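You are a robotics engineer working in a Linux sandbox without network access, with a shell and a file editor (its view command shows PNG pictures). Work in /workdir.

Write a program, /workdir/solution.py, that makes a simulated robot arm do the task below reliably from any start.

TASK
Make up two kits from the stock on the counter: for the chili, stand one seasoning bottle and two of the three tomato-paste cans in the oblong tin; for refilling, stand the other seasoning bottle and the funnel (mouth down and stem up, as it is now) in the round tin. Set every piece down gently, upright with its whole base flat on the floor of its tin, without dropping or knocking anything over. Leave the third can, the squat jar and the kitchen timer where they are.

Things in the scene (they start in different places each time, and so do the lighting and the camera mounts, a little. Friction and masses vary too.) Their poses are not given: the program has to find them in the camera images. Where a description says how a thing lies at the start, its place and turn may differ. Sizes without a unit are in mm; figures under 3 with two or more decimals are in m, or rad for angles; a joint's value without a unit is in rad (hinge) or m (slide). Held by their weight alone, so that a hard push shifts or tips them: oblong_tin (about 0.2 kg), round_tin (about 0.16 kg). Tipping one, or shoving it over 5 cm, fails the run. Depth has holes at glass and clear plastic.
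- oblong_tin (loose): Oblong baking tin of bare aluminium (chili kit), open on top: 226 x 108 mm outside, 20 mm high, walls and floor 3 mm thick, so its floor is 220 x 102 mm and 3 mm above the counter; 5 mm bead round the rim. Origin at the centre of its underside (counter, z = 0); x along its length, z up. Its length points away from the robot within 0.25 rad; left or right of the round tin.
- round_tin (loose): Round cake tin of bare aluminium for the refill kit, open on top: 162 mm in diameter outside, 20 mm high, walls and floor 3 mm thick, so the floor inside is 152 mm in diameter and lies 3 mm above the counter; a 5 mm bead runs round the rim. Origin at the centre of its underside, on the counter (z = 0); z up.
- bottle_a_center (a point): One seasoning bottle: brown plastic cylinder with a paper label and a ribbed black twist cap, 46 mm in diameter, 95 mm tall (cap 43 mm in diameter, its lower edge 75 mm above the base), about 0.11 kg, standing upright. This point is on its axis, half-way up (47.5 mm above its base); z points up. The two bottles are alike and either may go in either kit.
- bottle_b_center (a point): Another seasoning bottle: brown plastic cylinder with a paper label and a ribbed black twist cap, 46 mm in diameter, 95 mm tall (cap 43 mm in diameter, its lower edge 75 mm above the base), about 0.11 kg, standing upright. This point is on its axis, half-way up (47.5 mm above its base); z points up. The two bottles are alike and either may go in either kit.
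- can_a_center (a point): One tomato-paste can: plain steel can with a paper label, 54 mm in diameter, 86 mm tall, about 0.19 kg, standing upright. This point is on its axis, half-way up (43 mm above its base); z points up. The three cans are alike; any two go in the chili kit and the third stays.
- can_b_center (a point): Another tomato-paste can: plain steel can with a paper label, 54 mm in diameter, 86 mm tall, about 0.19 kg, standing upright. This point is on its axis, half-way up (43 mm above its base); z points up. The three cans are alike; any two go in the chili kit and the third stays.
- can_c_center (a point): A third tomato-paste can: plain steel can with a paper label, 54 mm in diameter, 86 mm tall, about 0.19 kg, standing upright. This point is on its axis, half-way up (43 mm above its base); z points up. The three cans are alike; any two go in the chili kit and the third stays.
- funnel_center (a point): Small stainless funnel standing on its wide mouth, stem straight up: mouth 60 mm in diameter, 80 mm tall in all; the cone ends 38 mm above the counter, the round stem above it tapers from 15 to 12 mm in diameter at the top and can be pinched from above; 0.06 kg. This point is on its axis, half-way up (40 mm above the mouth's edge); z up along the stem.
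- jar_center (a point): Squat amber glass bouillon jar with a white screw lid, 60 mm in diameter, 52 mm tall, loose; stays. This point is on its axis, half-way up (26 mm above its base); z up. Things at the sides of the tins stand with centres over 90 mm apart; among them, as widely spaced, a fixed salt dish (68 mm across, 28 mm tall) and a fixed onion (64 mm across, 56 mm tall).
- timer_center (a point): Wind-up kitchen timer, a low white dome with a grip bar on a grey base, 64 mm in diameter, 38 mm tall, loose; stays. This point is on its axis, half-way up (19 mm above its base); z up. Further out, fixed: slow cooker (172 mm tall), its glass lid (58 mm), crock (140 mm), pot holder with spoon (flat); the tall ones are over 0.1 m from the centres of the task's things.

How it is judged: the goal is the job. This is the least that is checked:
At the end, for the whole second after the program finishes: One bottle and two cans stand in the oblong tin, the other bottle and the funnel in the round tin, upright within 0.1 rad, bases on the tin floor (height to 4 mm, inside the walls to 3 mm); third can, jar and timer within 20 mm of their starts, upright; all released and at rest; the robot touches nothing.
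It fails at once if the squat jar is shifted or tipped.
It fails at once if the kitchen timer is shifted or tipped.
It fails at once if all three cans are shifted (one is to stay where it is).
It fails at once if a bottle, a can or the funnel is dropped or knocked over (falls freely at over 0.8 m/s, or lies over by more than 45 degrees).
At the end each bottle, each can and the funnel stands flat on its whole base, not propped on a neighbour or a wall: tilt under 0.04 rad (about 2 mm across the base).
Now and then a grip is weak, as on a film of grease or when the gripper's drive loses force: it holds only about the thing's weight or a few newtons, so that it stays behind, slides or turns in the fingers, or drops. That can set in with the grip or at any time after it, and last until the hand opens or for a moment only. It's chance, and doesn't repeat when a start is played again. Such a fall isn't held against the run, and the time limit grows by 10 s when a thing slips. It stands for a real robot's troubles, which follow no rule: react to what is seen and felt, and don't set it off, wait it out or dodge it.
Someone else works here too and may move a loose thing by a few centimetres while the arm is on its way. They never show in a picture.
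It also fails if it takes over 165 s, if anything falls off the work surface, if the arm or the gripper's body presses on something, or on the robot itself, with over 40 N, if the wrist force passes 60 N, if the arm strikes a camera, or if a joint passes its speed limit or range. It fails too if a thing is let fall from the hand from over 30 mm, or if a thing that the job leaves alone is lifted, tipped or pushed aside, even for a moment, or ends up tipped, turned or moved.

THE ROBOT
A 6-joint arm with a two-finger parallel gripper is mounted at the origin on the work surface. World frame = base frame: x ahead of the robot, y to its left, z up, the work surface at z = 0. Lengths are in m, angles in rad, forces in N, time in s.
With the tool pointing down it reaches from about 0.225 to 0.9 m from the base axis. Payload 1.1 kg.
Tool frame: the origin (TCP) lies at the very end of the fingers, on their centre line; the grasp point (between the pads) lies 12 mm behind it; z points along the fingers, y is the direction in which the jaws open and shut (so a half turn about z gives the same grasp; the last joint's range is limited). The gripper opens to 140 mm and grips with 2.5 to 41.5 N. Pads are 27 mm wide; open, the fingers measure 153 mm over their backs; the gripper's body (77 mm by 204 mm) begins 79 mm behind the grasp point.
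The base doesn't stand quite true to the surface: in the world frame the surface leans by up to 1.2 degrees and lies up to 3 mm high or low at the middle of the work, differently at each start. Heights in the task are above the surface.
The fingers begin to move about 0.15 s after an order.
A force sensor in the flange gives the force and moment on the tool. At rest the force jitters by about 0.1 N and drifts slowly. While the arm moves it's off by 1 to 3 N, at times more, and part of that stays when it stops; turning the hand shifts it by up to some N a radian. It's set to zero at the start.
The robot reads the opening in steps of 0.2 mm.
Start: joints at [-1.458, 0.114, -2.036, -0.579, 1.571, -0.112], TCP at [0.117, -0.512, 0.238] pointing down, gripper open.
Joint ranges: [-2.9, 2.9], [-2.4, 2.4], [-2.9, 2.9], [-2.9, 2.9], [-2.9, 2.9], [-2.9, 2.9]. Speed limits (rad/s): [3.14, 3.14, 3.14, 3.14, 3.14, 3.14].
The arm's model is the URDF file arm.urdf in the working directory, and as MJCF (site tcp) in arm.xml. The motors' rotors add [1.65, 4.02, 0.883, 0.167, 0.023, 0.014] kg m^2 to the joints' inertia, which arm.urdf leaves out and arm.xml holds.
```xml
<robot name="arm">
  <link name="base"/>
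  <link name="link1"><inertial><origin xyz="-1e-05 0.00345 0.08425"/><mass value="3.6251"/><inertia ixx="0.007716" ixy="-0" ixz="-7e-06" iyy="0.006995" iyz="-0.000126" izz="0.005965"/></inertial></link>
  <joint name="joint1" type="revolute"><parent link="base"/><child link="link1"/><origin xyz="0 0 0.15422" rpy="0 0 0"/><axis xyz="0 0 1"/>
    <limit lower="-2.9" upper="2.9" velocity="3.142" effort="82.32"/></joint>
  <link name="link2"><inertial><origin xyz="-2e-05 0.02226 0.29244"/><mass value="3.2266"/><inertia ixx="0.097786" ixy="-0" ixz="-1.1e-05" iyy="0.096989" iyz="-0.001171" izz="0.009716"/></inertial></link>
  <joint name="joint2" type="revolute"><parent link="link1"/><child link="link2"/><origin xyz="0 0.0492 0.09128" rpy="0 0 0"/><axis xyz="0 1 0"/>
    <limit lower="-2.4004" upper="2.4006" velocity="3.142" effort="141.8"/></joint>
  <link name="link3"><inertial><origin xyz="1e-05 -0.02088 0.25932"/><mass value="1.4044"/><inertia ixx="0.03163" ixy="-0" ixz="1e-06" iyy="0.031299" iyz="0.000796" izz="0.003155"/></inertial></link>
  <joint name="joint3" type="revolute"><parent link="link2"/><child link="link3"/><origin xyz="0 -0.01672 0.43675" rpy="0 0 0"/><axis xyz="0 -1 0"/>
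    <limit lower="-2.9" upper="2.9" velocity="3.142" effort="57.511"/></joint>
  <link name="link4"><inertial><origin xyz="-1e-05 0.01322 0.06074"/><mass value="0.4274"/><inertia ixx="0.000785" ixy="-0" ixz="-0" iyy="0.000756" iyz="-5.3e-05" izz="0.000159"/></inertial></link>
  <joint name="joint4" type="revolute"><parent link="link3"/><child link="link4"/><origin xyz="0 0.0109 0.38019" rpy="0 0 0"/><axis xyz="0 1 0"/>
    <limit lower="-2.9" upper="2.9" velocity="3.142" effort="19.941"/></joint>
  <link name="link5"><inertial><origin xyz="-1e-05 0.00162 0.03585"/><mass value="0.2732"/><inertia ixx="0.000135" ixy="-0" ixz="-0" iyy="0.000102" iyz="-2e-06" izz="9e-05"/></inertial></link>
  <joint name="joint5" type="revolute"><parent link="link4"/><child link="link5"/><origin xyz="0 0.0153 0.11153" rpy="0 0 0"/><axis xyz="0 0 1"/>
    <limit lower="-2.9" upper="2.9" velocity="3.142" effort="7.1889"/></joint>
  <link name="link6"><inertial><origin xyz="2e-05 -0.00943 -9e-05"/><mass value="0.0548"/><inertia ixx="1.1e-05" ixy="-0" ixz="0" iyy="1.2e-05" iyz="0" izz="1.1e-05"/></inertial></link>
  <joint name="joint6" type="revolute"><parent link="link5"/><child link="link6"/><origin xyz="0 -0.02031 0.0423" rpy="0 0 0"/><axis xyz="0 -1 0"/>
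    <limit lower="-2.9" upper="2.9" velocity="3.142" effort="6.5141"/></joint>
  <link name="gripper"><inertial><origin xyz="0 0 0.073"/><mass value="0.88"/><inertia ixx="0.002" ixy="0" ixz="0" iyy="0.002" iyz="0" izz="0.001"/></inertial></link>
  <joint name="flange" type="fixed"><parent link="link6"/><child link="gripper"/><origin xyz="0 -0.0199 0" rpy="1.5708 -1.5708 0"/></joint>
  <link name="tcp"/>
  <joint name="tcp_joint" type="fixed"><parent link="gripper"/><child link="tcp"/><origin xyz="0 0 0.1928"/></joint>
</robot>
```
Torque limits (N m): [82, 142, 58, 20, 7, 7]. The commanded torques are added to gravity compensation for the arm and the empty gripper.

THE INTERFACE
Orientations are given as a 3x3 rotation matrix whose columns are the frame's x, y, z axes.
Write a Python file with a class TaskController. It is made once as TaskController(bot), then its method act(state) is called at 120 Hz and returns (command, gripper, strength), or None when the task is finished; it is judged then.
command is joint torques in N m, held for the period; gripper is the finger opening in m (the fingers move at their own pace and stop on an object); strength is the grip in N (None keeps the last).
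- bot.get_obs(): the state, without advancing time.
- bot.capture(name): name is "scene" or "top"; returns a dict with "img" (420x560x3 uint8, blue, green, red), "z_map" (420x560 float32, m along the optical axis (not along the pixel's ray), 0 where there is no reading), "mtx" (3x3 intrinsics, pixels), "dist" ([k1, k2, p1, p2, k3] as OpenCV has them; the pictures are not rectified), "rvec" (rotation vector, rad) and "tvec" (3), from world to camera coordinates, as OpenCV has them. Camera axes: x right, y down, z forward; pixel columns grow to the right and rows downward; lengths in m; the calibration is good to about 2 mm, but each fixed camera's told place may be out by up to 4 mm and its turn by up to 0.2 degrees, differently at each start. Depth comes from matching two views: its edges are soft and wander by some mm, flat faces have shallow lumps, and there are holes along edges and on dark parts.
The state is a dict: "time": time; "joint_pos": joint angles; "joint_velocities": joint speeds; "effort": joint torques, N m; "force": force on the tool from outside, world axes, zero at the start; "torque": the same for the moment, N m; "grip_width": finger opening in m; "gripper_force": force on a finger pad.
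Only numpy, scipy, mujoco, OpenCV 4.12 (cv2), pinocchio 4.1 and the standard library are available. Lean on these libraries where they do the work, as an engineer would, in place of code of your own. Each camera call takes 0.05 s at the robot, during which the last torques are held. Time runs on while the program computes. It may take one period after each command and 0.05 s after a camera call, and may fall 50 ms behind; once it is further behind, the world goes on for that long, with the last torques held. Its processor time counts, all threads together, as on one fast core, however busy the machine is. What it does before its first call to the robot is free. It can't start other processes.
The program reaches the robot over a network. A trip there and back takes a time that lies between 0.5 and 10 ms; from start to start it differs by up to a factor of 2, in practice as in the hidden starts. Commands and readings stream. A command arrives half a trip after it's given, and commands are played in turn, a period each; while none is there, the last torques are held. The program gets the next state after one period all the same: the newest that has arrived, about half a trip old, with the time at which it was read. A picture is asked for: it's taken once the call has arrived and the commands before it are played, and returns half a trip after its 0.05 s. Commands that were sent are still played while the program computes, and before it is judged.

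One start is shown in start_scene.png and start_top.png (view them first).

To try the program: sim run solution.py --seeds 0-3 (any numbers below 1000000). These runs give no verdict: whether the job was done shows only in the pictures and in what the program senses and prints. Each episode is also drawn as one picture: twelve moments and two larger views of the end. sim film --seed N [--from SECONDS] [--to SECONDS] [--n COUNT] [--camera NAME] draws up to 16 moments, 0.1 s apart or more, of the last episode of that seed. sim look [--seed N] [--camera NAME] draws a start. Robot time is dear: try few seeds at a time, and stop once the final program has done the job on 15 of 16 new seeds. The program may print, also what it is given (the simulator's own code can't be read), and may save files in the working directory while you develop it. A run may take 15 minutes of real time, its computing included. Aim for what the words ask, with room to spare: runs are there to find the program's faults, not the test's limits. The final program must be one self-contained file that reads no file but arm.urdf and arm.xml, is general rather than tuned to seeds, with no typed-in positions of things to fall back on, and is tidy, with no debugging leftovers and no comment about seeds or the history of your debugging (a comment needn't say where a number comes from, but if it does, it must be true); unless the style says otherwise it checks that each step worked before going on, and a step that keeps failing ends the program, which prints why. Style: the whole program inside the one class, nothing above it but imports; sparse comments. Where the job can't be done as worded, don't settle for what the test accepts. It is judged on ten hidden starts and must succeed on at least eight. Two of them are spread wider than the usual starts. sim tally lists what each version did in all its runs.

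```bash
cd /workdir; ls -la; cat arm.xml; sim --help; nproc
```

View /workdir/start_scene.png

View /workdir/start_top.png

```text
total 620
drwxr-xr-x  3 agent agent   4096 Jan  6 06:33 .
drwxr-xr-x 23 root  root    4096 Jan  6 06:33 ..
-rw-r--r--  1 agent agent   3032 Jan  1  1970 arm.urdf
-rw-r--r--  1 agent agent   2071 Jan  1  1970 arm.xml
drwxr-xr-x  2 agent agent   4096 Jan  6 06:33 pics
-rw-r--r--  1 agent agent 327323 Jan  1  1970 start_scene.png
-rw-r--r--  1 agent agent 283722 Jan  1  1970 start_top.png
<mujoco model="arm">
  <compiler angle="radian" eulerseq="XYZ"/>
  <worldbody>
    <body name="link1" pos="0 0 0.15422" euler="0 0 0">
      <joint name="joint1" axis="0 0 1" range="-2.9 2.9" armature="1.65"/>
      <inertial pos="-1e-05 0.00345 0.08425" mass="3.6251" fullinertia="0.007716 0.006995 0.005965 -0 -7e-06 -0.000126"/>
      <body name="link2" pos="0 0.0492 0.09128" euler="0 0 0">
        <joint name="joint2" axis="0 1 0" range="-2.4004 2.4006" armature="4.02"/>
        <inertial pos="-2e-05 0.02226 0.29244" mass="3.2266" fullinertia="0.097786 0.096989 0.009716 -0 -1.1e-05 -0.001171"/>
        <body name="link3" pos="0 -0.01672 0.43675" euler="0 0 0">
          <joint name="joint3" axis="0 -1 0" range="-2.9 2.9" armature="0.883"/>
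          <inertial pos="1e-05 -0.02088 0.25932" mass="1.4044" fullinertia="0.03163 0.031299 0.003155 -0 1e-06 0.000796"/>
          <body name="link4" pos="0 0.0109 0.38019" euler="0 0 0">
            <joint name="joint4" axis="0 1 0" range="-2.9 2.9" armature="0.167"/>
            <inertial pos="-1e-05 0.01322 0.06074" mass="0.4274" fullinertia="0.000785 0.000756 0.000159 -0 -0 -5.3e-05"/>
            <body name="link5" pos="0 0.0153 0.11153" euler="0 0 0">
              <joint name="joint5" axis="0 0 1" range="-2.9 2.9" armature="0.0232"/>
              <inertial pos="-1e-05 0.00162 0.03585" mass="0.2732" fullinertia="0.000135 0.000102 9e-05 -0 -0 -2e-06"/>
              <body name="link6" pos="0 -0.02031 0.0423" euler="0 0 0">
                <joint name="joint6" axis="0 -1 0" range="-2.9 2.9" armature="0.0136"/>
                <inertial pos="2e-05 -0.00943 -9e-05" mass="0.0548" fullinertia="1.1e-05 1.2e-05 1.1e-05 -0 0 0"/>
                <body name="gripper" pos="0 -0.0199 0" euler="1.5708 -1.5708 0">
                  <inertial pos="0 0 0.073" mass="0.88" diaginertia="0.002 0.002 0.001"/>
                  <site name="tcp" pos="0 0 0.1928"/>
                </body>
              </body>
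            </body>
          </body>
        </body>
      </body>
    </body>
  </worldbody>
</mujoco>usage: sim [-h] {run,look,film,tally} ...

positional arguments:
  {run,look,film,tally}

options:
  -h, --help            show this help message and exit
4
```

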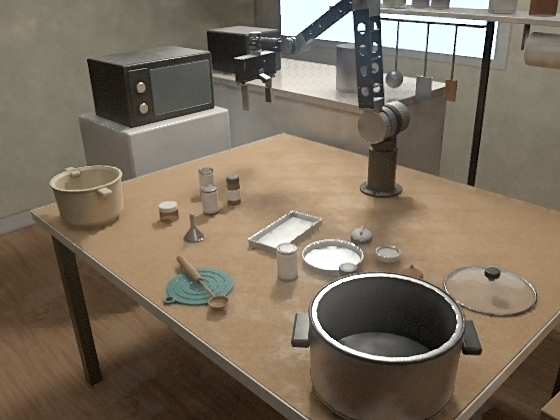

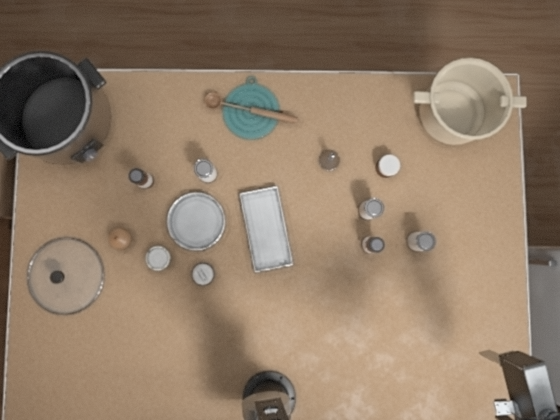

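```bash
cd /workdir; for c in run look film tally; do sim $c --help; done; ls pics; python -c "import sys;print(sys.version)"; python -c "import matplotlib" ; cat arm.urdf | head -5
```

```text
usage: sim run [-h] [--seeds SEEDS] [--film] program

positional arguments:
  program

options:
  -h, --help     show this help message and exit
  --seeds SEEDS
  --film
usage: sim look [-h] [--seed SEED] [--camera CAMERA]

options:
  -h, --help       show this help message and exit
  --seed SEED
  --camera CAMERA
usage: sim film [-h] [--seed SEED] [--from START] [--to STOP] [--n N]
                [--camera CAMERA]

options:
  -h, --help       show this help message and exit
  --seed SEED
  --from START
  --to STOP
  --n N
  --camera CAMERA
usage: sim tally [-h] [program]

positional arguments:
  program

options:
  -h, --help  show this help message and exit
3.13.15 (main, Aug  5 2026, 12:25:43) [GCC 15.3.0]
<robot name="arm">
  <link name="base"/>
  <link name="link1"><inertial><origin xyz="-1e-05 0.00345 0.08425"/><mass value="3.6251"/><inertia ixx="0.007716" ixy="-0" ixz="-7e-06" iyy="0.006995" iyz="-0.000126" izz="0.005965"/></inertial></link>
  <joint name="joint1" type="revolute"><parent link="base"/><child link="link1"/><origin xyz="0 0 0.15422" rpy="0 0 0"/><axis xyz="0 0 1"/>
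    <limit lower="-2.9" upper="2.9" velocity="3.142" effort="82.32"/></joint>
Traceback (most recent call last):
  File "<string>", line 1, in <module>
    import matplotlib
ModuleNotFoundError: No module named 'matplotlib'
```

```bash
cd /workdir; mkdir -p data; cat > grab.py <<'E'
import numpy as np, pickle, time, os
class TaskController:
    def __init__(s, bot):
        s.bot=bot
    def act(s, st):
        d={'st':st}
        for n in ('top','scene'):
            d[n]=[s.bot.capture(n) for _ in range(3)]
        k=len(os.listdir('/workdir/data'))
        pickle.dump(d,open('/workdir/data/g%d_%d.pkl'%(k,os.getpid()),'wb'))
        print(st, {k:v for k,v in d['top'][0].items() if k not in('img','z_map')}, {k:v for k,v in d['scene'][0].items() if k not in('img','z_map')})
        return None
E
time sim run grab.py --seeds 0-7; ls data pics
```

```text
seed 0: ran (1.62 s)
  peaks (forces smoothed over 0.04 s; joint_speed as a share of its limit): {'wrist_N': 0.08, 'joint_speed': 0.0}
  printed:
    {'time': 0.0, 'joint_pos': array([-1.45799846,  0.11446287, -2.03697499, -0.57778872,  1.57080216,
           -0.11200285]), 'joint_velocities': array([ 3.16383011e-04, -1.82739539e-04, -6.38603541e-04, -2.66347427e-04,
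           -5.27916790e-04, -1.84398512e-05]), 'effort': array([-3.85565017e-02, -1.25572016e+01,  1.02978945e+01, -2.15059652e+00,
           -4.20028306e-03,  2.97348834e-03]), 'force': array([0., 0., 0.]), 'torque': array([-4.17821683e-05, -5.87888456e-04,  3.55619841e-04]), 'gripper_force': 0.0, 'grip_width': 0.139535} {'mtx': array([[414.80621073,   0.        , 272.49542216],
           [  0.        , 414.80621073, 206.45122127],
           [  0.        ,   0.        ,   1.        ]]), 'dist': array([-0.01684416,  0.        ,  0.        ,  0.        ,  0.        ]), 'rvec': array([ 2.17830704, -2.15246398,  0.09316   ]), 'tvec': array([5.56641767e-04, 5.28891329e-01, 1.16498948e+00])} {'mtx': array([[547.26815003,   0.        , 281.60096934],
           [  0.        , 547.26815003, 220.99853233],
           [  0.        ,   0.        ,   1.        ]]), 'dist': array([-0.06679919,  0.        ,  0.        ,  0.        ,  0.        ]), 'rvec': array([ 0.85810379,  2.23352673, -1.35471359]), 'tvec': array([ 0.37914097, -0.11029833,  1.92485999])}
seed 1: ran (1.62 s)
  peaks (forces smoothed over 0.04 s; joint_speed as a share of its limit): {'wrist_N': 0.06, 'joint_speed': 0.0}
  printed:
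    {'time': 0.0, 'joint_pos': array([-1.45801223,  0.11447213, -2.03697125, -0.57779332,  1.57079031,
           -0.11199909]), 'joint_velocities': array([-1.18580928e-04,  1.23795804e-04, -5.45231351e-04, -2.76135850e-05,
            6.85457013e-04,  5.26737313e-04]), 'effort': array([ 2.21214918e-01, -1.27297113e+01,  1.02379234e+01, -2.13987922e+00,
            1.99777855e-02,  7.16344816e-03]), 'force': array([0., 0., 0.]), 'torque': array([0.00681396, 0.00454238, 0.00256758]), 'gripper_force': 0.0, 'grip_width': 0.139535} {'mtx': array([[414.80621073,   0.        , 272.49542216],
           [  0.        , 414.80621073, 206.45122127],
           [  0.        ,   0.        ,   1.        ]]), 'dist': array([-0.01684416,  0.        ,  0.        ,  0.        ,  0.        ]), 'rvec': array([ 2.20815238, -2.17344991,  0.12262394]), 'tvec': array([-0.01286572,  0.53321745,  1.15273857])} {'mtx': array([[547.26815003,   0.        , 281.60096934],
           [  0.        , 547.26815003, 220.99853233],
           [  0.        ,   0.        ,   1.        ]]), 'dist': array([-0.06679919,  0.        ,  0.        ,  0.        ,  0.        ]), 'rvec': array([ 0.85539557,  2.24218635, -1.390472  ]), 'tvec': array([ 0.40597385, -0.1273338 ,  1.91982543])}
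seed 2: ran (1.62 s)
  peaks (forces smoothed over 0.04 s; joint_speed as a share of its limit): {'wrist_N': 0.07, 'joint_speed': 0.0}
  printed:
    {'time': 0.0, 'joint_pos': array([-1.45799139,  0.11446239, -2.03697864, -0.57778863,  1.5708038 ,
           -0.11199786]), 'joint_velocities': array([-0.00019749, -0.00026917,  0.00039215,  0.0002199 ,  0.0003796 ,
           -0.00048366]), 'effort': array([-9.94834362e-02, -1.25367341e+01,  1.03121742e+01, -2.15264177e+00,
           -7.29129415e-03, -5.53538815e-03]), 'force': array([0., 0., 0.]), 'torque': array([-0.0001046 ,  0.00098992,  0.00074649]), 'gripper_force': 0.0, 'grip_width': 0.139535} {'mtx': array([[414.80621073,   0.        , 272.49542216],
           [  0.        , 414.80621073, 206.45122127],
           [  0.        ,   0.        ,   1.        ]]), 'dist': array([-0.01684416,  0.        ,  0.        ,  0.        ,  0.        ]), 'rvec': array([ 2.15096702, -2.1495962 ,  0.0573262 ]), 'tvec': array([0.03231655, 0.51947049, 1.14430251])} {'mtx': array([[547.26815003,   0.        , 281.60096934],
           [  0.        , 547.26815003, 220.99853233],
           [  0.        ,   0.        ,   1.        ]]), 'dist': array([-0.06679919,  0.        ,  0.        ,  0.        ,  0.        ]), 'rvec': array([ 0.81938161,  2.24877584, -1.36598069]), 'tvec': array([ 0.38668638, -0.09217129,  1.91385065])}
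seed 3: ran (1.62 s)
  peaks (forces smoothed over 0.04 s; joint_speed as a share of its limit): {'wrist_N': 0.07, 'joint_speed': 0.0}
  printed:
    {'time': 0.0, 'joint_pos': array([-1.4579834 ,  0.11446935, -2.03697173, -0.57778973,  1.57081786,
           -0.11199965]), 'joint_velocities': array([-3.00760347e-04,  3.27205607e-04,  5.96666928e-05,  3.49101597e-04,
           -1.26681964e-04, -3.35635457e-04]), 'effort': array([-2.66081960e-01, -1.27028585e+01,  1.02470745e+01, -2.13563174e+00,
           -1.76632595e-02, -1.34439847e-03]), 'force': array([0., 0., 0.]), 'torque': array([-0.00536425,  0.00084019,  0.00408931]), 'gripper_force': 0.0, 'grip_width': 0.139535} {'mtx': array([[414.80621073,   0.        , 272.49542216],
           [  0.        , 414.80621073, 206.45122127],
           [  0.        ,   0.        ,   1.        ]]), 'dist': array([-0.01684416,  0.        ,  0.        ,  0.        ,  0.        ]), 'rvec': array([ 2.19169669, -2.15998573,  0.07099423]), 'tvec': array([-0.00497639,  0.50792391,  1.18419977])} {'mtx': array([[547.26815003,   0.        , 281.60096934],
           [  0.        , 547.26815003, 220.99853233],
           [  0.        ,   0.        ,   1.        ]]), 'dist': array([-0.06679919,  0.        ,  0.        ,  0.        ,  0.        ]), 'rvec': array([ 0.85450183,  2.24766368, -1.39849807]), 'tvec': array([ 0.40709222, -0.09021816,  1.91790871])}
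seed 4: ran (1.62 s)
  peaks (forces smoothed over 0.04 s; joint_speed as a share of its limit): {'wrist_N': 0.07, 'joint_speed': 0.0}
  printed:
    {'time': 0.0, 'joint_pos': array([-1.45800923,  0.11447453, -2.03696784, -0.5777912 ,  1.57079406,
           -0.11200049]), 'joint_velocities': array([-6.70040007e-05,  1.61809587e-04, -1.87897084e-04, -2.83149376e-04,
           -2.93525430e-04,  1.29155354e-04]), 'effort': array([ 1.71192443e-01, -1.27897515e+01,  1.02137993e+01, -2.13575125e+00,
            1.52359099e-03, -3.97593712e-03]), 'force': array([0., 0., 0.]), 'torque': array([ 0.00095158, -0.00177976,  0.00832843]), 'gripper_force': 0.0, 'grip_width': 0.139535} {'mtx': array([[414.80621073,   0.        , 272.49542216],
           [  0.        , 414.80621073, 206.45122127],
           [  0.        ,   0.        ,   1.        ]]), 'dist': array([-0.01684416,  0.        ,  0.        ,  0.        ,  0.        ]), 'rvec': array([ 2.150467  , -2.20689244,  0.09567124]), 'tvec': array([0.01069901, 0.54680278, 1.17840207])} {'mtx': array([[547.26815003,   0.        , 281.60096934],
           [  0.        , 547.26815003, 220.99853233],
           [  0.        ,   0.        ,   1.        ]]), 'dist': array([-0.06679919,  0.        ,  0.        ,  0.        ,  0.        ]), 'rvec': array([ 0.82913849,  2.1860781 , -1.39803451]), 'tvec': array([ 0.36954306, -0.05280187,  1.94598086])}
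seed 5: ran (1.62 s)
  peaks (forces smoothed over 0.04 s; joint_speed as a share of its limit): {'wrist_N': 0.07, 'joint_speed': 0.0}
  printed:
    {'time': 0.0, 'joint_pos': array([-1.45799457,  0.11445777, -2.03698176, -0.57779109,  1.57080366,
           -0.11200169]), 'joint_velocities': array([ 1.72467949e-04,  6.76686392e-04, -3.15895313e-04, -5.63725685e-04,
            1.92506737e-04, -3.16780584e-05]), 'effort': array([-6.86811200e-02, -1.24962493e+01,  1.03254485e+01, -2.14909915e+00,
           -1.28632937e-02,  3.43447683e-03]), 'force': array([0., 0., 0.]), 'torque': array([-0.0080152 , -0.00281904, -0.00068381]), 'gripper_force': 0.0, 'grip_width': 0.139535} {'mtx': array([[414.80621073,   0.        , 272.49542216],
           [  0.        , 414.80621073, 206.45122127],
           [  0.        ,   0.        ,   1.        ]]), 'dist': array([-0.01684416,  0.        ,  0.        ,  0.        ,  0.        ]), 'rvec': array([ 2.16475439, -2.17790382,  0.08318469]), 'tvec': array([5.68365660e-05, 5.22485231e-01, 1.18155214e+00])} {'mtx': array([[547.26815003,   0.        , 281.60096934],
           [  0.        , 547.26815003, 220.99853233],
           [  0.        ,   0.        ,   1.        ]]), 'dist': array([-0.06679919,  0.        ,  0.        ,  0.        ,  0.        ]), 'rvec': array([ 0.83696424,  2.23128052, -1.38217918]), 'tvec': array([ 0.40996782, -0.08183742,  1.93701887])}
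seed 6: ran (1.62 s)
  peaks (forces smoothed over 0.04 s; joint_speed as a share of its limit): {'wrist_N': 0.06, 'joint_speed': 0.0}
  printed:
    {'time': 0.0, 'joint_pos': array([-1.458011  ,  0.11446725, -2.03697375, -0.57779133,  1.57079024,
           -0.11199858]), 'joint_velocities': array([-3.38451593e-04,  5.55152966e-04,  3.74585359e-05, -3.32632229e-04,
           -2.02151959e-04,  1.74219057e-04]), 'effort': array([ 1.65402845e-01, -1.26755119e+01,  1.02599264e+01, -2.13514245e+00,
            1.69868130e-02,  3.51232330e-03]), 'force': array([0., 0., 0.]), 'torque': array([ 0.00099137, -0.0053639 ,  0.00369861]), 'gripper_force': 0.0, 'grip_width': 0.139535} {'mtx': array([[414.80621073,   0.        , 272.49542216],
           [  0.        , 414.80621073, 206.45122127],
           [  0.        ,   0.        ,   1.        ]]), 'dist': array([-0.01684416,  0.        ,  0.        ,  0.        ,  0.        ]), 'rvec': array([ 2.19271303, -2.15311583,  0.11801536]), 'tvec': array([-0.01229485,  0.54445639,  1.14385625])} {'mtx': array([[547.26815003,   0.        , 281.60096934],
           [  0.        , 547.26815003, 220.99853233],
           [  0.        ,   0.        ,   1.        ]]), 'dist': array([-0.06679919,  0.        ,  0.        ,  0.        ,  0.        ]), 'rvec': array([ 0.82932279,  2.22314384, -1.37017394]), 'tvec': array([ 0.37856812, -0.0964815 ,  1.94616338])}
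seed 7: ran (1.62 s)
  peaks (forces smoothed over 0.04 s; joint_speed as a share of its limit): {'wrist_N': 0.07, 'joint_speed': 0.0}
  printed:
    {'time': 0.0, 'joint_pos': array([-1.45798966,  0.11446105, -2.03697919, -0.57779129,  1.5708101 ,
           -0.11200129]), 'joint_velocities': array([-2.49257926e-04,  3.67823355e-05,  2.45709732e-05,  5.44283627e-05,
            5.18997550e-04, -3.84707526e-04]), 'effort': array([-1.83744014e-01, -1.25073371e+01,  1.03140880e+01, -2.13681119e+00,
           -1.85560194e-02, -1.06249093e-02]), 'force': array([0., 0., 0.]), 'torque': array([ 0.00632095, -0.00220322, -0.00583616]), 'gripper_force': 0.0, 'grip_width': 0.139535} {'mtx': array([[414.80621073,   0.        , 272.49542216],
           [  0.        , 414.80621073, 206.45122127],
           [  0.        ,   0.        ,   1.        ]]), 'dist': array([-0.01684416,  0.        ,  0.        ,  0.        ,  0.        ]), 'rvec': array([ 2.17257382, -2.11417765,  0.09787153]), 'tvec': array([0.01008108, 0.53145571, 1.14361143])} {'mtx': array([[547.26815003,   0.        , 281.60096934],
           [  0.        , 547.26815003, 220.99853233],
           [  0.        ,   0.        ,   1.        ]]), 'dist': array([-0.06679919,  0.        ,  0.        ,  0.        ,  0.        ]), 'rvec': array([ 0.88068133,  2.24670551, -1.38132214]), 'tvec': array([ 0.39295726, -0.12235397,  1.89345925])}
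8 run
data:
g0_911.pkl
g1_909.pkl
g2_912.pkl
g3_914.pkl
g4_1889.pkl
g5_1886.pkl
g6_1892.pkl
g7_1894.pkl

pics:

real	0m12.230s
user	0m0.022s
sys	0m0.011s
```

```bash
cd /workdir; cat > viz.py <<'E'
import numpy as np, cv2, pickle, glob
def cloud(c):
    h,w=c['z_map'].shape
    uv=np.stack(np.meshgrid(np.arange(w),np.arange(h)),-1).reshape(-1,1,2).astype(np.float32)
    n=cv2.undistortPoints(uv,c['mtx'],c['dist']).reshape(h,w,2)
    R=cv2.Rodrigues(c['rvec'])[0]
    P=np.dstack([n,np.ones((h,w))])*c['z_map'][...,None]
    return (P-c['tvec'])@R, -R.T@c['tvec']
def hm(c):
    P,o=cloud(c)
    z=P[...,2]
    im=cv2.applyColorMap(np.clip((z+0.015)/0.12*255,0,255).astype(np.uint8),cv2.COLORMAP_TURBO)
    im[c['z_map']==0]=0
    return im
if __name__=='__main__':
    D=[pickle.load(open(f,'rb')) for f in sorted(glob.glob('data/g*'))]
    for d in D: print(cloud(d['top'][0])[1],cloud(d['scene'][0])[1], np.abs(d['top'][0]['z_map']-d['top'][1]['z_map'])[150:300,100:400].mean(),np.abs(d['top'][0]['img']*1.-d['top'][1]['img']).mean())
    cv2.imwrite('pics/all.png',np.vstack([np.hstack([D[4*i+j]['top'][0]['img'][30:380] for j in range(2)]+[]) for i in range(2)]+[np.hstack([D[4*i+j]['top'][0]['img'][30:380] for j in range(2,4)]+[]) for i in range(2)]))
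    c=D[0]['top'][0]
    cv2.imwrite('pics/a.png',cv2.resize(np.vstack([c['img'][110:330,80:480],hm(c)[110:330,80:480]]),None,fx=3.5,fy=3.5,interpolation=cv2.INTER_NEAREST))
    c=D[0]['scene'][0]
    cv2.imwrite('pics/b.png',cv2.resize(np.vstack([c['img'][130:330,100:500],hm(c)[130:330,100:500]]),None,fx=3.5,fy=3.5,interpolation=cv2.INTER_NEAREST))
E
python viz.py
```

View /workdir/pics/all.png

View /workdir/pics/a.png

View /workdir/pics/b.png

```text
[0.4335595  0.02656989 1.19357145] [1.47476266 1.06418949 0.74788648] 0.018049326 1.5809594671201814
[ 0.4123981  -0.00813944  1.2111104 ] [1.47921984 1.03461615 0.77619435] 0.015723377 1.735704365079365
[ 0.4147525  -0.01311418  1.2198971 ] [1.45317331 1.06272624 0.7817528 ] 0.016476192 1.5508857709750568
[ 0.40567262 -0.01895793  1.18970269] [1.44940732 1.05717083 0.77617939] 0.016698444 1.6644713718820863
[ 0.4170674  -0.01605163  1.22264198] [1.49045312 1.04991776 0.77655346] 0.01657007 1.6711933106575965
[4.44413810e-01 6.79784102e-04 1.22075186e+00] [1.50094951 1.06105171 0.73994018] 0.016282182 1.6168480725623582
[0.42627496 0.00522362 1.19300185] [1.49143207 1.06681246 0.76007628] 0.019312935 1.7533730158730159
[ 0.38792889 -0.01396511  1.19987919] [1.44758823 1.03576906 0.76566613] 0.018253056 1.5242757936507936
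```

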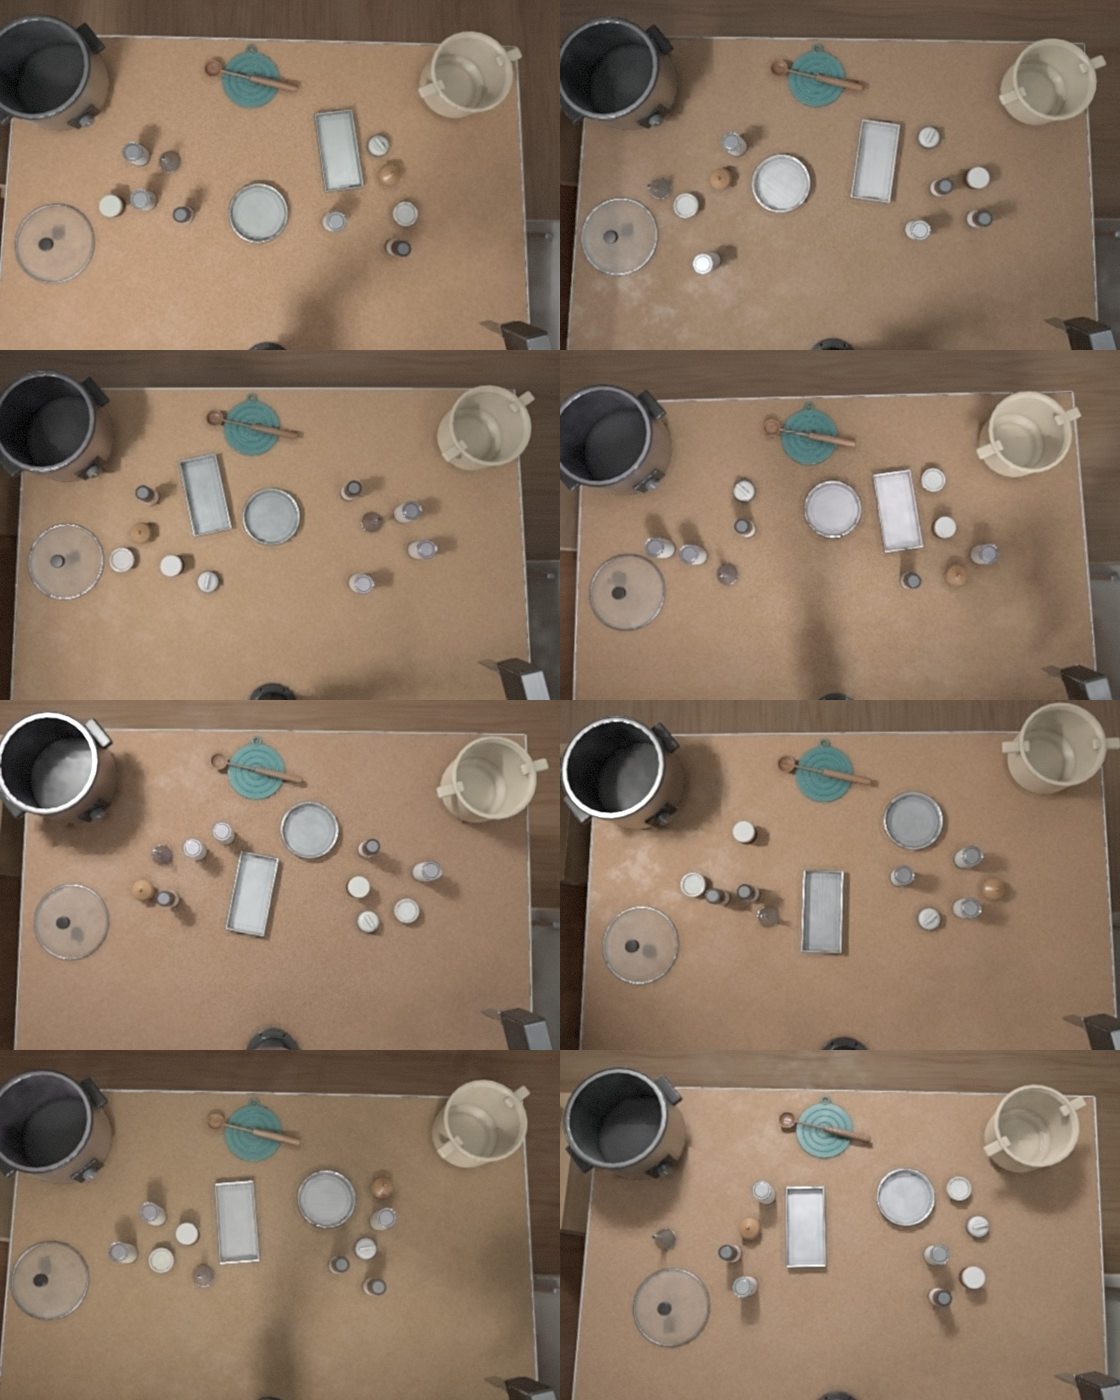

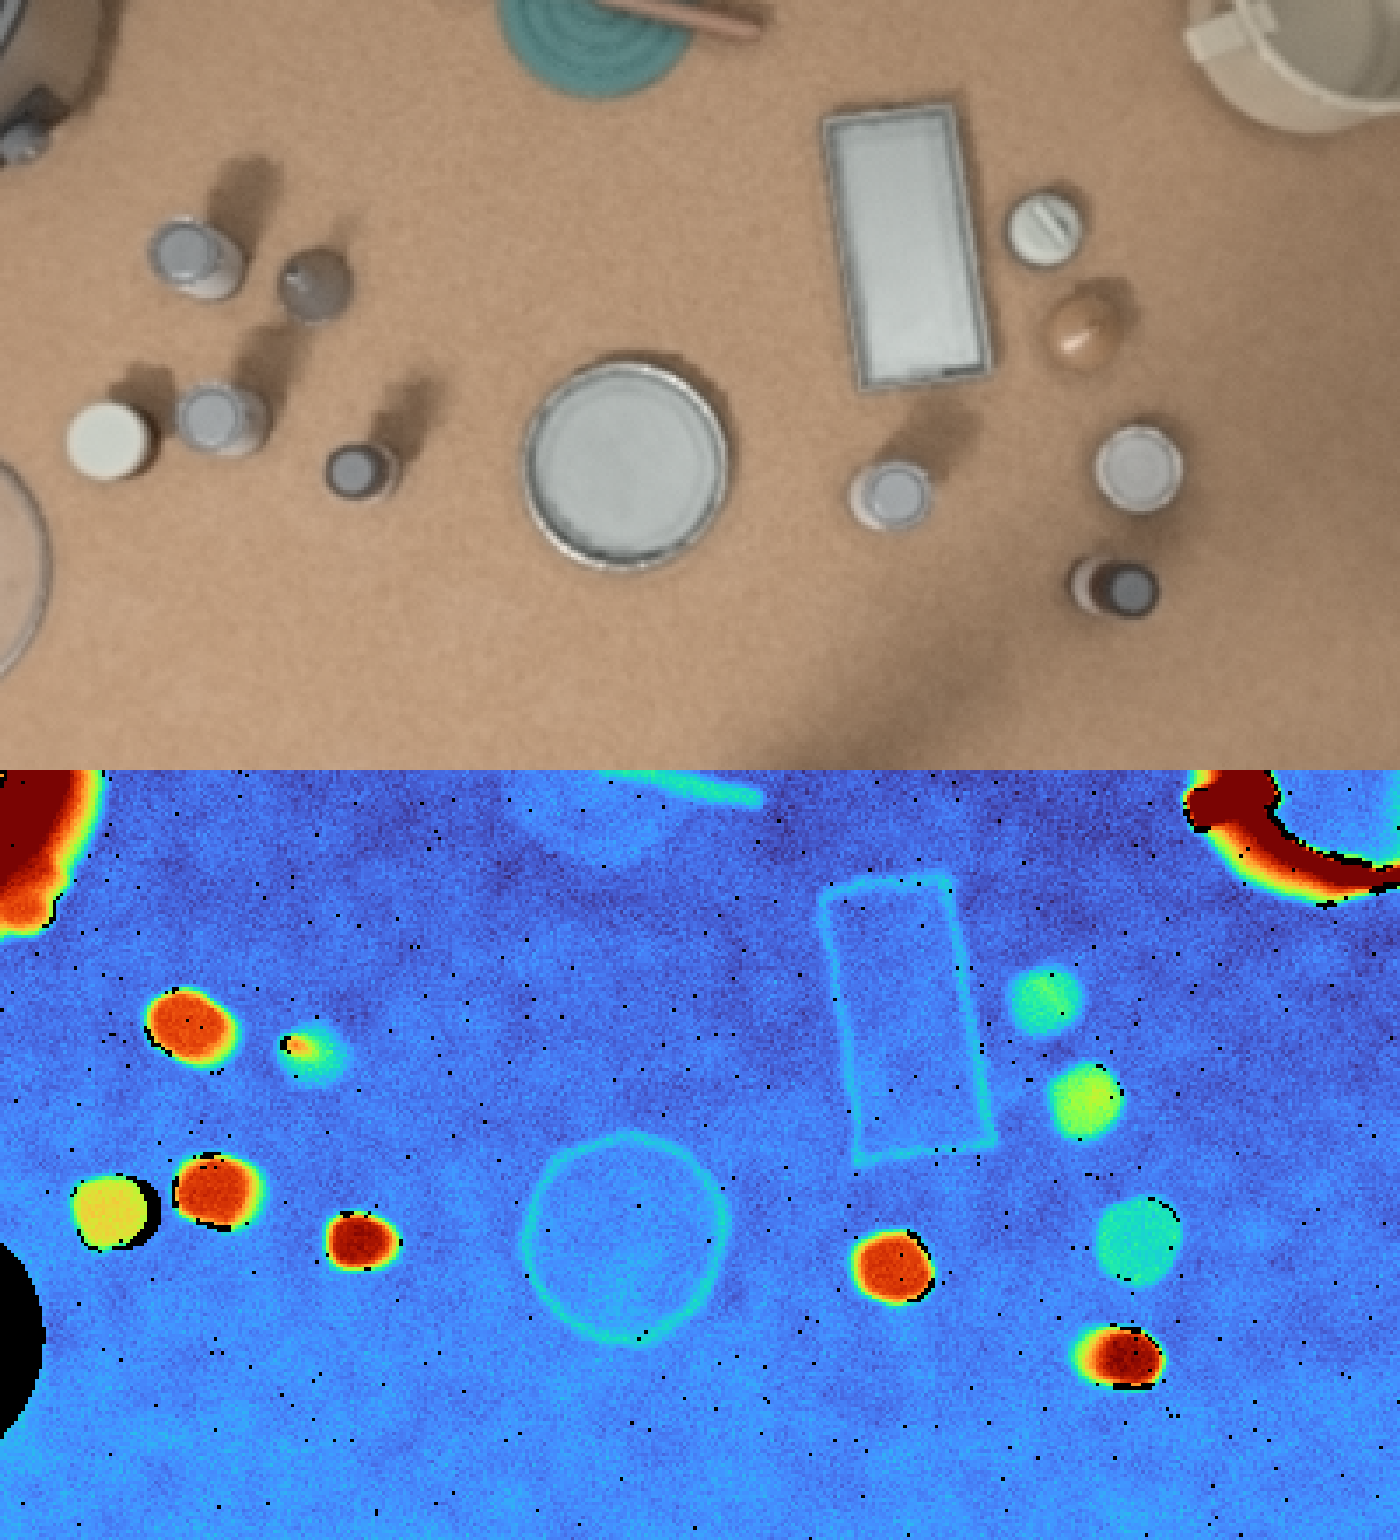

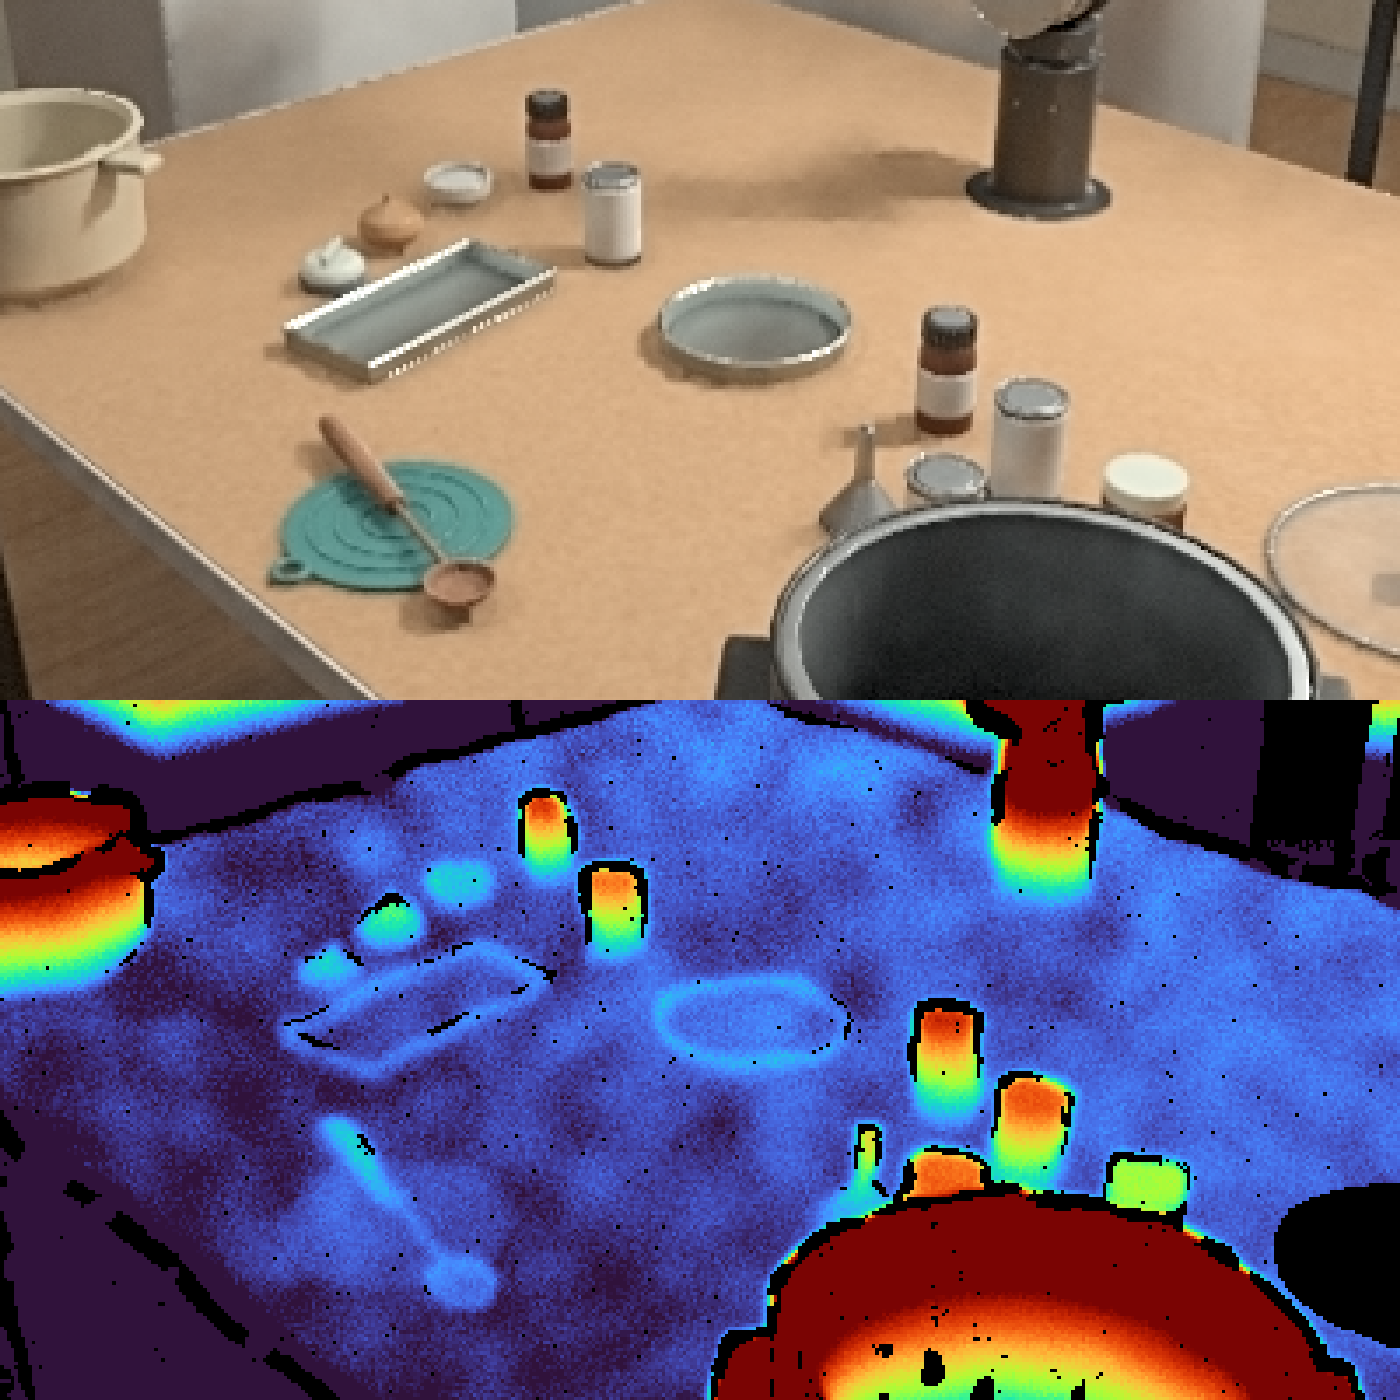

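```bash
cd /workdir; cat > an.py <<'E'
from viz import *
from scipy import ndimage as ni
D=[pickle.load(open(f,'rb')) for f in sorted(glob.glob('data/g*'))]
def plane(P,ok):
    m=ok&(P[...,0]>.15)&(P[...,0]<.75)&(abs(P[...,1])<.55)&(abs(P[...,2])<.03)
    Q=P[m];A=np.c_[Q[:,:2],np.ones(len(Q))];k=np.ones(len(Q),bool)
    for t in(.01,.006,.005,.004):
        c=np.linalg.lstsq(A[k],Q[k,2],rcond=None)[0];k=abs(A@c-Q[:,2])<t
    return c
tiles=[]
for d in D:
    out=[]
    for n in('top','scene'):
        P,o=cloud(d[n][0]);c=plane(P,d[n][0]['z_map']>0);print(n,c.round(4),'mid',round(c@[.5,0,1],4),end=' | ')
    print()
    for i in range(3):
        f=d['top'][i];P,o=cloud(f);c=plane(P,f['z_map']>0)
        h=np.where(f['z_map']>0,P[...,2]-P[...,:2]@c[:2]-c[2],0)
        if i==0:h0=h
        if i==1:print('  diff std',np.std(ni.median_filter(h-h0,5)[330:370,100:230]),'std',np.std(ni.median_filter(h,5)[330:370,100:230]))
        L,n=ni.label(h>.062);r=[]
        for k in range(1,n+1):
            m=L==k
            if m.sum()<3 or h[m].max()>.115:continue
            t=np.percentile(h[m],75);p=m&(h>t-.007)
            x=P[p].mean(0)
            if x[0]<.15 or abs(x[1])>.6:continue
            r.append('%5.1f %6.1f h%2.0f n%3d g%3.0f'%(x[0]*1e3,x[1]*1e3,np.median(h[p])*1e3,p.sum(),f['img'][p].mean()))
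            if i==0 and p.sum()<60:
                v,u=np.argwhere(p).mean(0).astype(int)
                hh=cv2.applyColorMap(np.clip((h+.005)/.1*255,0,255).astype(np.uint8),cv2.COLORMAP_TURBO);hh[f['z_map']==0]=0
                tiles.append(cv2.resize(np.vstack([f['img'][v-20:v+20,u-20:u+20],hh[v-20:v+20,u-20:u+20]]),None,fx=4,fy=4,interpolation=0))
        print('  ',' | '.join(r))
cv2.imwrite('pics/a.png',np.hstack(tiles))
c=D[0]['scene'][0]['img'];t=D[0]['top'][0]['img']
cv2.imwrite('pics/b.png',np.hstack([cv2.resize(c[10:130,200:330],None,fx=6,fy=6,interpolation=cv2.INTER_CUBIC),cv2.resize(t[300:420,210:330],None,fx=6,fy=6,interpolation=cv2.INTER_CUBIC)]))
E
python an.py
```

View /workdir/pics/a.png

View /workdir/pics/b.png

```text
top [-0.0159  0.0021  0.011 ] mid 0.0031 | scene [-0.0145  0.0025  0.0019] mid -0.0054 | 
   587.1  371.5 h82 n244 g137 | 574.3  291.3 h65 n 13 g115 | 460.2  345.5 h84 n229 g155 | 424.1  233.7 h94 n142 g120 | 409.2 -171.5 h83 n228 g156 | 344.6 -346.9 h95 n148 g 91
  diff std 0.0011215607735976625 std 0.0011215058310688633
   587.8  371.7 h84 n247 g137 | 573.9  290.4 h68 n  7 g116 | 461.6  344.9 h84 n258 g152 | 425.0  234.8 h94 n132 g124 | 410.3 -172.7 h84 n224 g156 | 343.6 -347.8 h95 n155 g 91
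   853.9  526.6 h69 n  4 g 72 | 812.1  529.1 h69 n  5 g 54 | 586.1  372.3 h84 n226 g139 | 574.3  291.5 h69 n 13 g113 | 461.9  345.4 h84 n242 g153 | 423.1  233.7 h94 n133 g122 | 408.7 -172.4 h83 n227 g156 | 343.1 -347.0 h93 n153 g 91
top [-0.0027  0.0106  0.008 ] mid 0.0066 | scene [0.0021 0.0175 0.0022] mid 0.0033 | 
   825.0  518.1 h79 n  2 g 68 | 611.4  282.8 h82 n226 g147 | 501.2 -292.9 h94 n158 g109 | 489.7  507.4 h67 n 14 g104 | 414.6 -400.8 h92 n161 g107 | 378.9 -228.8 h81 n241 g178 | 285.7  347.2 h83 n263 g230
  diff std 0.0014129334846298672 std 0.001288929493158354
   830.1  522.8 h69 n  7 g 72 | 612.4  283.1 h82 n240 g145 | 501.1 -292.8 h95 n142 g112 | 488.3  506.4 h69 n 11 g110 | 414.4 -402.6 h93 n169 g106 | 380.8 -228.1 h83 n253 g178 | 284.7  347.8 h83 n254 g232
   850.6  523.4 h76 n  4 g 56 | 612.5  282.8 h83 n262 g145 | 500.7 -291.9 h95 n140 g112 | 487.5  504.1 h66 n 16 g108 | 414.4 -400.9 h92 n168 g106 | 380.3 -229.6 h82 n236 g178 | 285.8  348.5 h83 n249 g233
top [ 0.019   0.0022 -0.0103] mid -0.0008 | scene [ 0.0246  0.0065 -0.0148] mid -0.0025 | 
   741.9  543.5 h77 n  2 g214 | 624.9  145.2 h83 n236 g193 | 581.1  226.9 h83 n195 g204 | 590.4 -267.1 h94 n143 g124 | 566.7  328.8 h68 n  9 g113 | 526.3 -434.3 h84 n232 g154 | 437.3  295.0 h94 n146 g136
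  diff std 0.0012724891829161147 std 0.0013825657120518035
   624.5  144.6 h83 n217 g195 | 580.0  225.8 h83 n207 g203 | 588.2 -267.6 h93 n137 g126 | 565.6  331.4 h71 n  9 g118 | 526.4 -435.5 h82 n233 g154 | 438.5  295.1 h94 n128 g142
   624.6  144.0 h83 n256 g191 | 579.8  225.1 h83 n223 g201 | 586.9 -269.1 h94 n135 g127 | 566.9  332.4 h67 n  7 g122 | 526.0 -434.6 h84 n226 g153 | 438.8  295.0 h92 n127 g142
top [ 0.0036  0.0145 -0.0038] mid -0.0019 | scene [ 0.0075  0.0187 -0.0051] mid -0.0014 | 
   569.0 -340.2 h83 n247 g127 | 519.5 -158.5 h84 n213 g130 | 471.9  263.1 h94 n139 g122 | 460.1  349.8 h95 n125 g137 | 428.8 -332.1 h85 n221 g136 | 404.8  214.8 h71 n 11 g106
  diff std 0.0013304528315534086 std 0.001462121813274606
   568.8 -340.3 h82 n250 g126 | 520.3 -159.7 h83 n208 g130 | 471.0  261.9 h94 n148 g118 | 460.1  349.5 h95 n117 g137 | 429.5 -332.4 h83 n236 g135 | 406.0  216.4 h68 n 11 g106
   824.6  525.2 h73 n  2 g145 | 568.5 -339.9 h83 n251 g127 | 520.0 -158.0 h83 n218 g129 | 471.5  263.1 h93 n143 g120 | 460.9  349.2 h94 n142 g132 | 427.8 -334.4 h84 n221 g135 | 406.0  217.0 h68 n 13 g109 | 338.0  581.0 h64 n  3 g 89
top [ 0.0002  0.0174 -0.0004] mid -0.0003 | scene [0.0035 0.0174 0.0015] mid 0.0033 | 
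   619.9 -228.0 h93 n118 g106 | 611.5  352.8 h95 n124 g121 | 559.8 -389.2 h81 n257 g122 | 537.6 -296.3 h66 n  9 g108 | 453.0 -423.3 h83 n220 g144 | 359.7 -250.7 h83 n241 g161
  diff std 0.0013612278249483683 std 0.0014083200036615294
   618.5 -224.8 h93 n126 g103 | 610.0  351.3 h95 n128 g119 | 558.9 -386.6 h82 n253 g124 | 537.2 -295.3 h67 n 14 g106 | 453.6 -424.3 h82 n239 g143 | 360.5 -251.0 h83 n227 g161
   620.8 -226.0 h93 n107 g108 | 612.5  352.4 h94 n130 g119 | 559.8 -389.3 h81 n252 g123 | 537.3 -295.7 h70 n  9 g107 | 452.7 -424.1 h82 n223 g143 | 359.2 -249.6 h82 n216 g162
top [-0.0119 -0.0028  0.0055] mid -0.0004 | scene [-0.0117 -0.0046  0.0161] mid 0.0102 | 
   547.6  244.2 h95 n141 g121 | 498.2  485.5 h83 n195 g139 | 456.1 -428.9 h84 n216 g135 | 474.0  392.5 h83 n215 g146 | 421.2  305.2 h69 n  9 g119 | 390.2 -214.8 h93 n155 g114
  diff std 0.0013319498498588543 std 0.0013241659088391866
   549.7  244.8 h94 n127 g123 | 498.2  485.4 h84 n205 g140 | 456.0 -429.2 h84 n231 g134 | 474.9  393.7 h83 n224 g146 | 418.4  306.0 h72 n 10 g132 | 388.7 -211.6 h94 n152 g115
   857.3  530.5 h68 n  4 g 56 | 839.1  528.7 h63 n  5 g 59 | 548.7  246.4 h95 n135 g122 | 499.4  485.6 h85 n195 g139 | 474.3  393.6 h84 n218 g145 | 455.0 -430.0 h83 n207 g136 | 419.4  307.0 h72 n 12 g123 | 389.7 -214.3 h94 n128 g120
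top [-0.0114  0.0019  0.0087] mid 0.003 | scene [-0.0114  0.0069  0.0095] mid 0.0038 | 
   570.1  329.8 h82 n253 g146 | 567.7 -307.6 h83 n252 g146 | 463.3  407.2 h83 n287 g141 | 440.1 -182.7 h94 n172 g108 | 403.6  192.0 h69 n 11 g131 | 382.8 -281.5 h94 n153 g124
  diff std 0.0013528624699699582 std 0.0015332237482583073
   568.8  330.5 h83 n220 g148 | 568.1 -305.3 h83 n233 g148 | 464.3  405.6 h84 n245 g142 | 440.1 -183.7 h95 n158 g110 | 405.5  193.1 h69 n 10 g112 | 383.5 -278.9 h95 n142 g126
   569.6  330.6 h82 n256 g147 | 568.7 -306.6 h83 n240 g147 | 462.0  406.7 h83 n290 g141 | 440.7 -183.0 h94 n161 g110 | 405.5  191.8 h68 n 13 g116 | 384.2 -280.9 h95 n154 g123
top [ 0.0123  0.0152 -0.0041] mid 0.002 | scene [ 0.0099  0.0187 -0.0014] mid 0.0035 | 
   618.2  218.9 h84 n234 g184 | 485.0  508.9 h71 n 14 g111 | 446.9  305.2 h95 n141 g121 | 457.9 -263.0 h85 n227 g148 | 356.8  260.8 h82 n252 g159 | 342.7 -270.0 h95 n160 g109
  diff std 0.001428997559158218 std 0.0013977541957980873
   616.9  219.6 h84 n206 g185 | 486.6  512.6 h68 n 15 g121 | 447.2  303.7 h95 n158 g116 | 457.6 -262.9 h84 n226 g147 | 356.7  260.8 h82 n250 g159 | 342.6 -271.7 h95 n136 g114
   617.9  218.1 h84 n232 g183 | 487.1  508.9 h72 n 10 g133 | 457.7 -263.1 h85 n221 g148 | 446.3  305.4 h94 n158 g116 | 356.2  261.0 h82 n243 g159 | 342.3 -270.3 h96 n157 g109
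```

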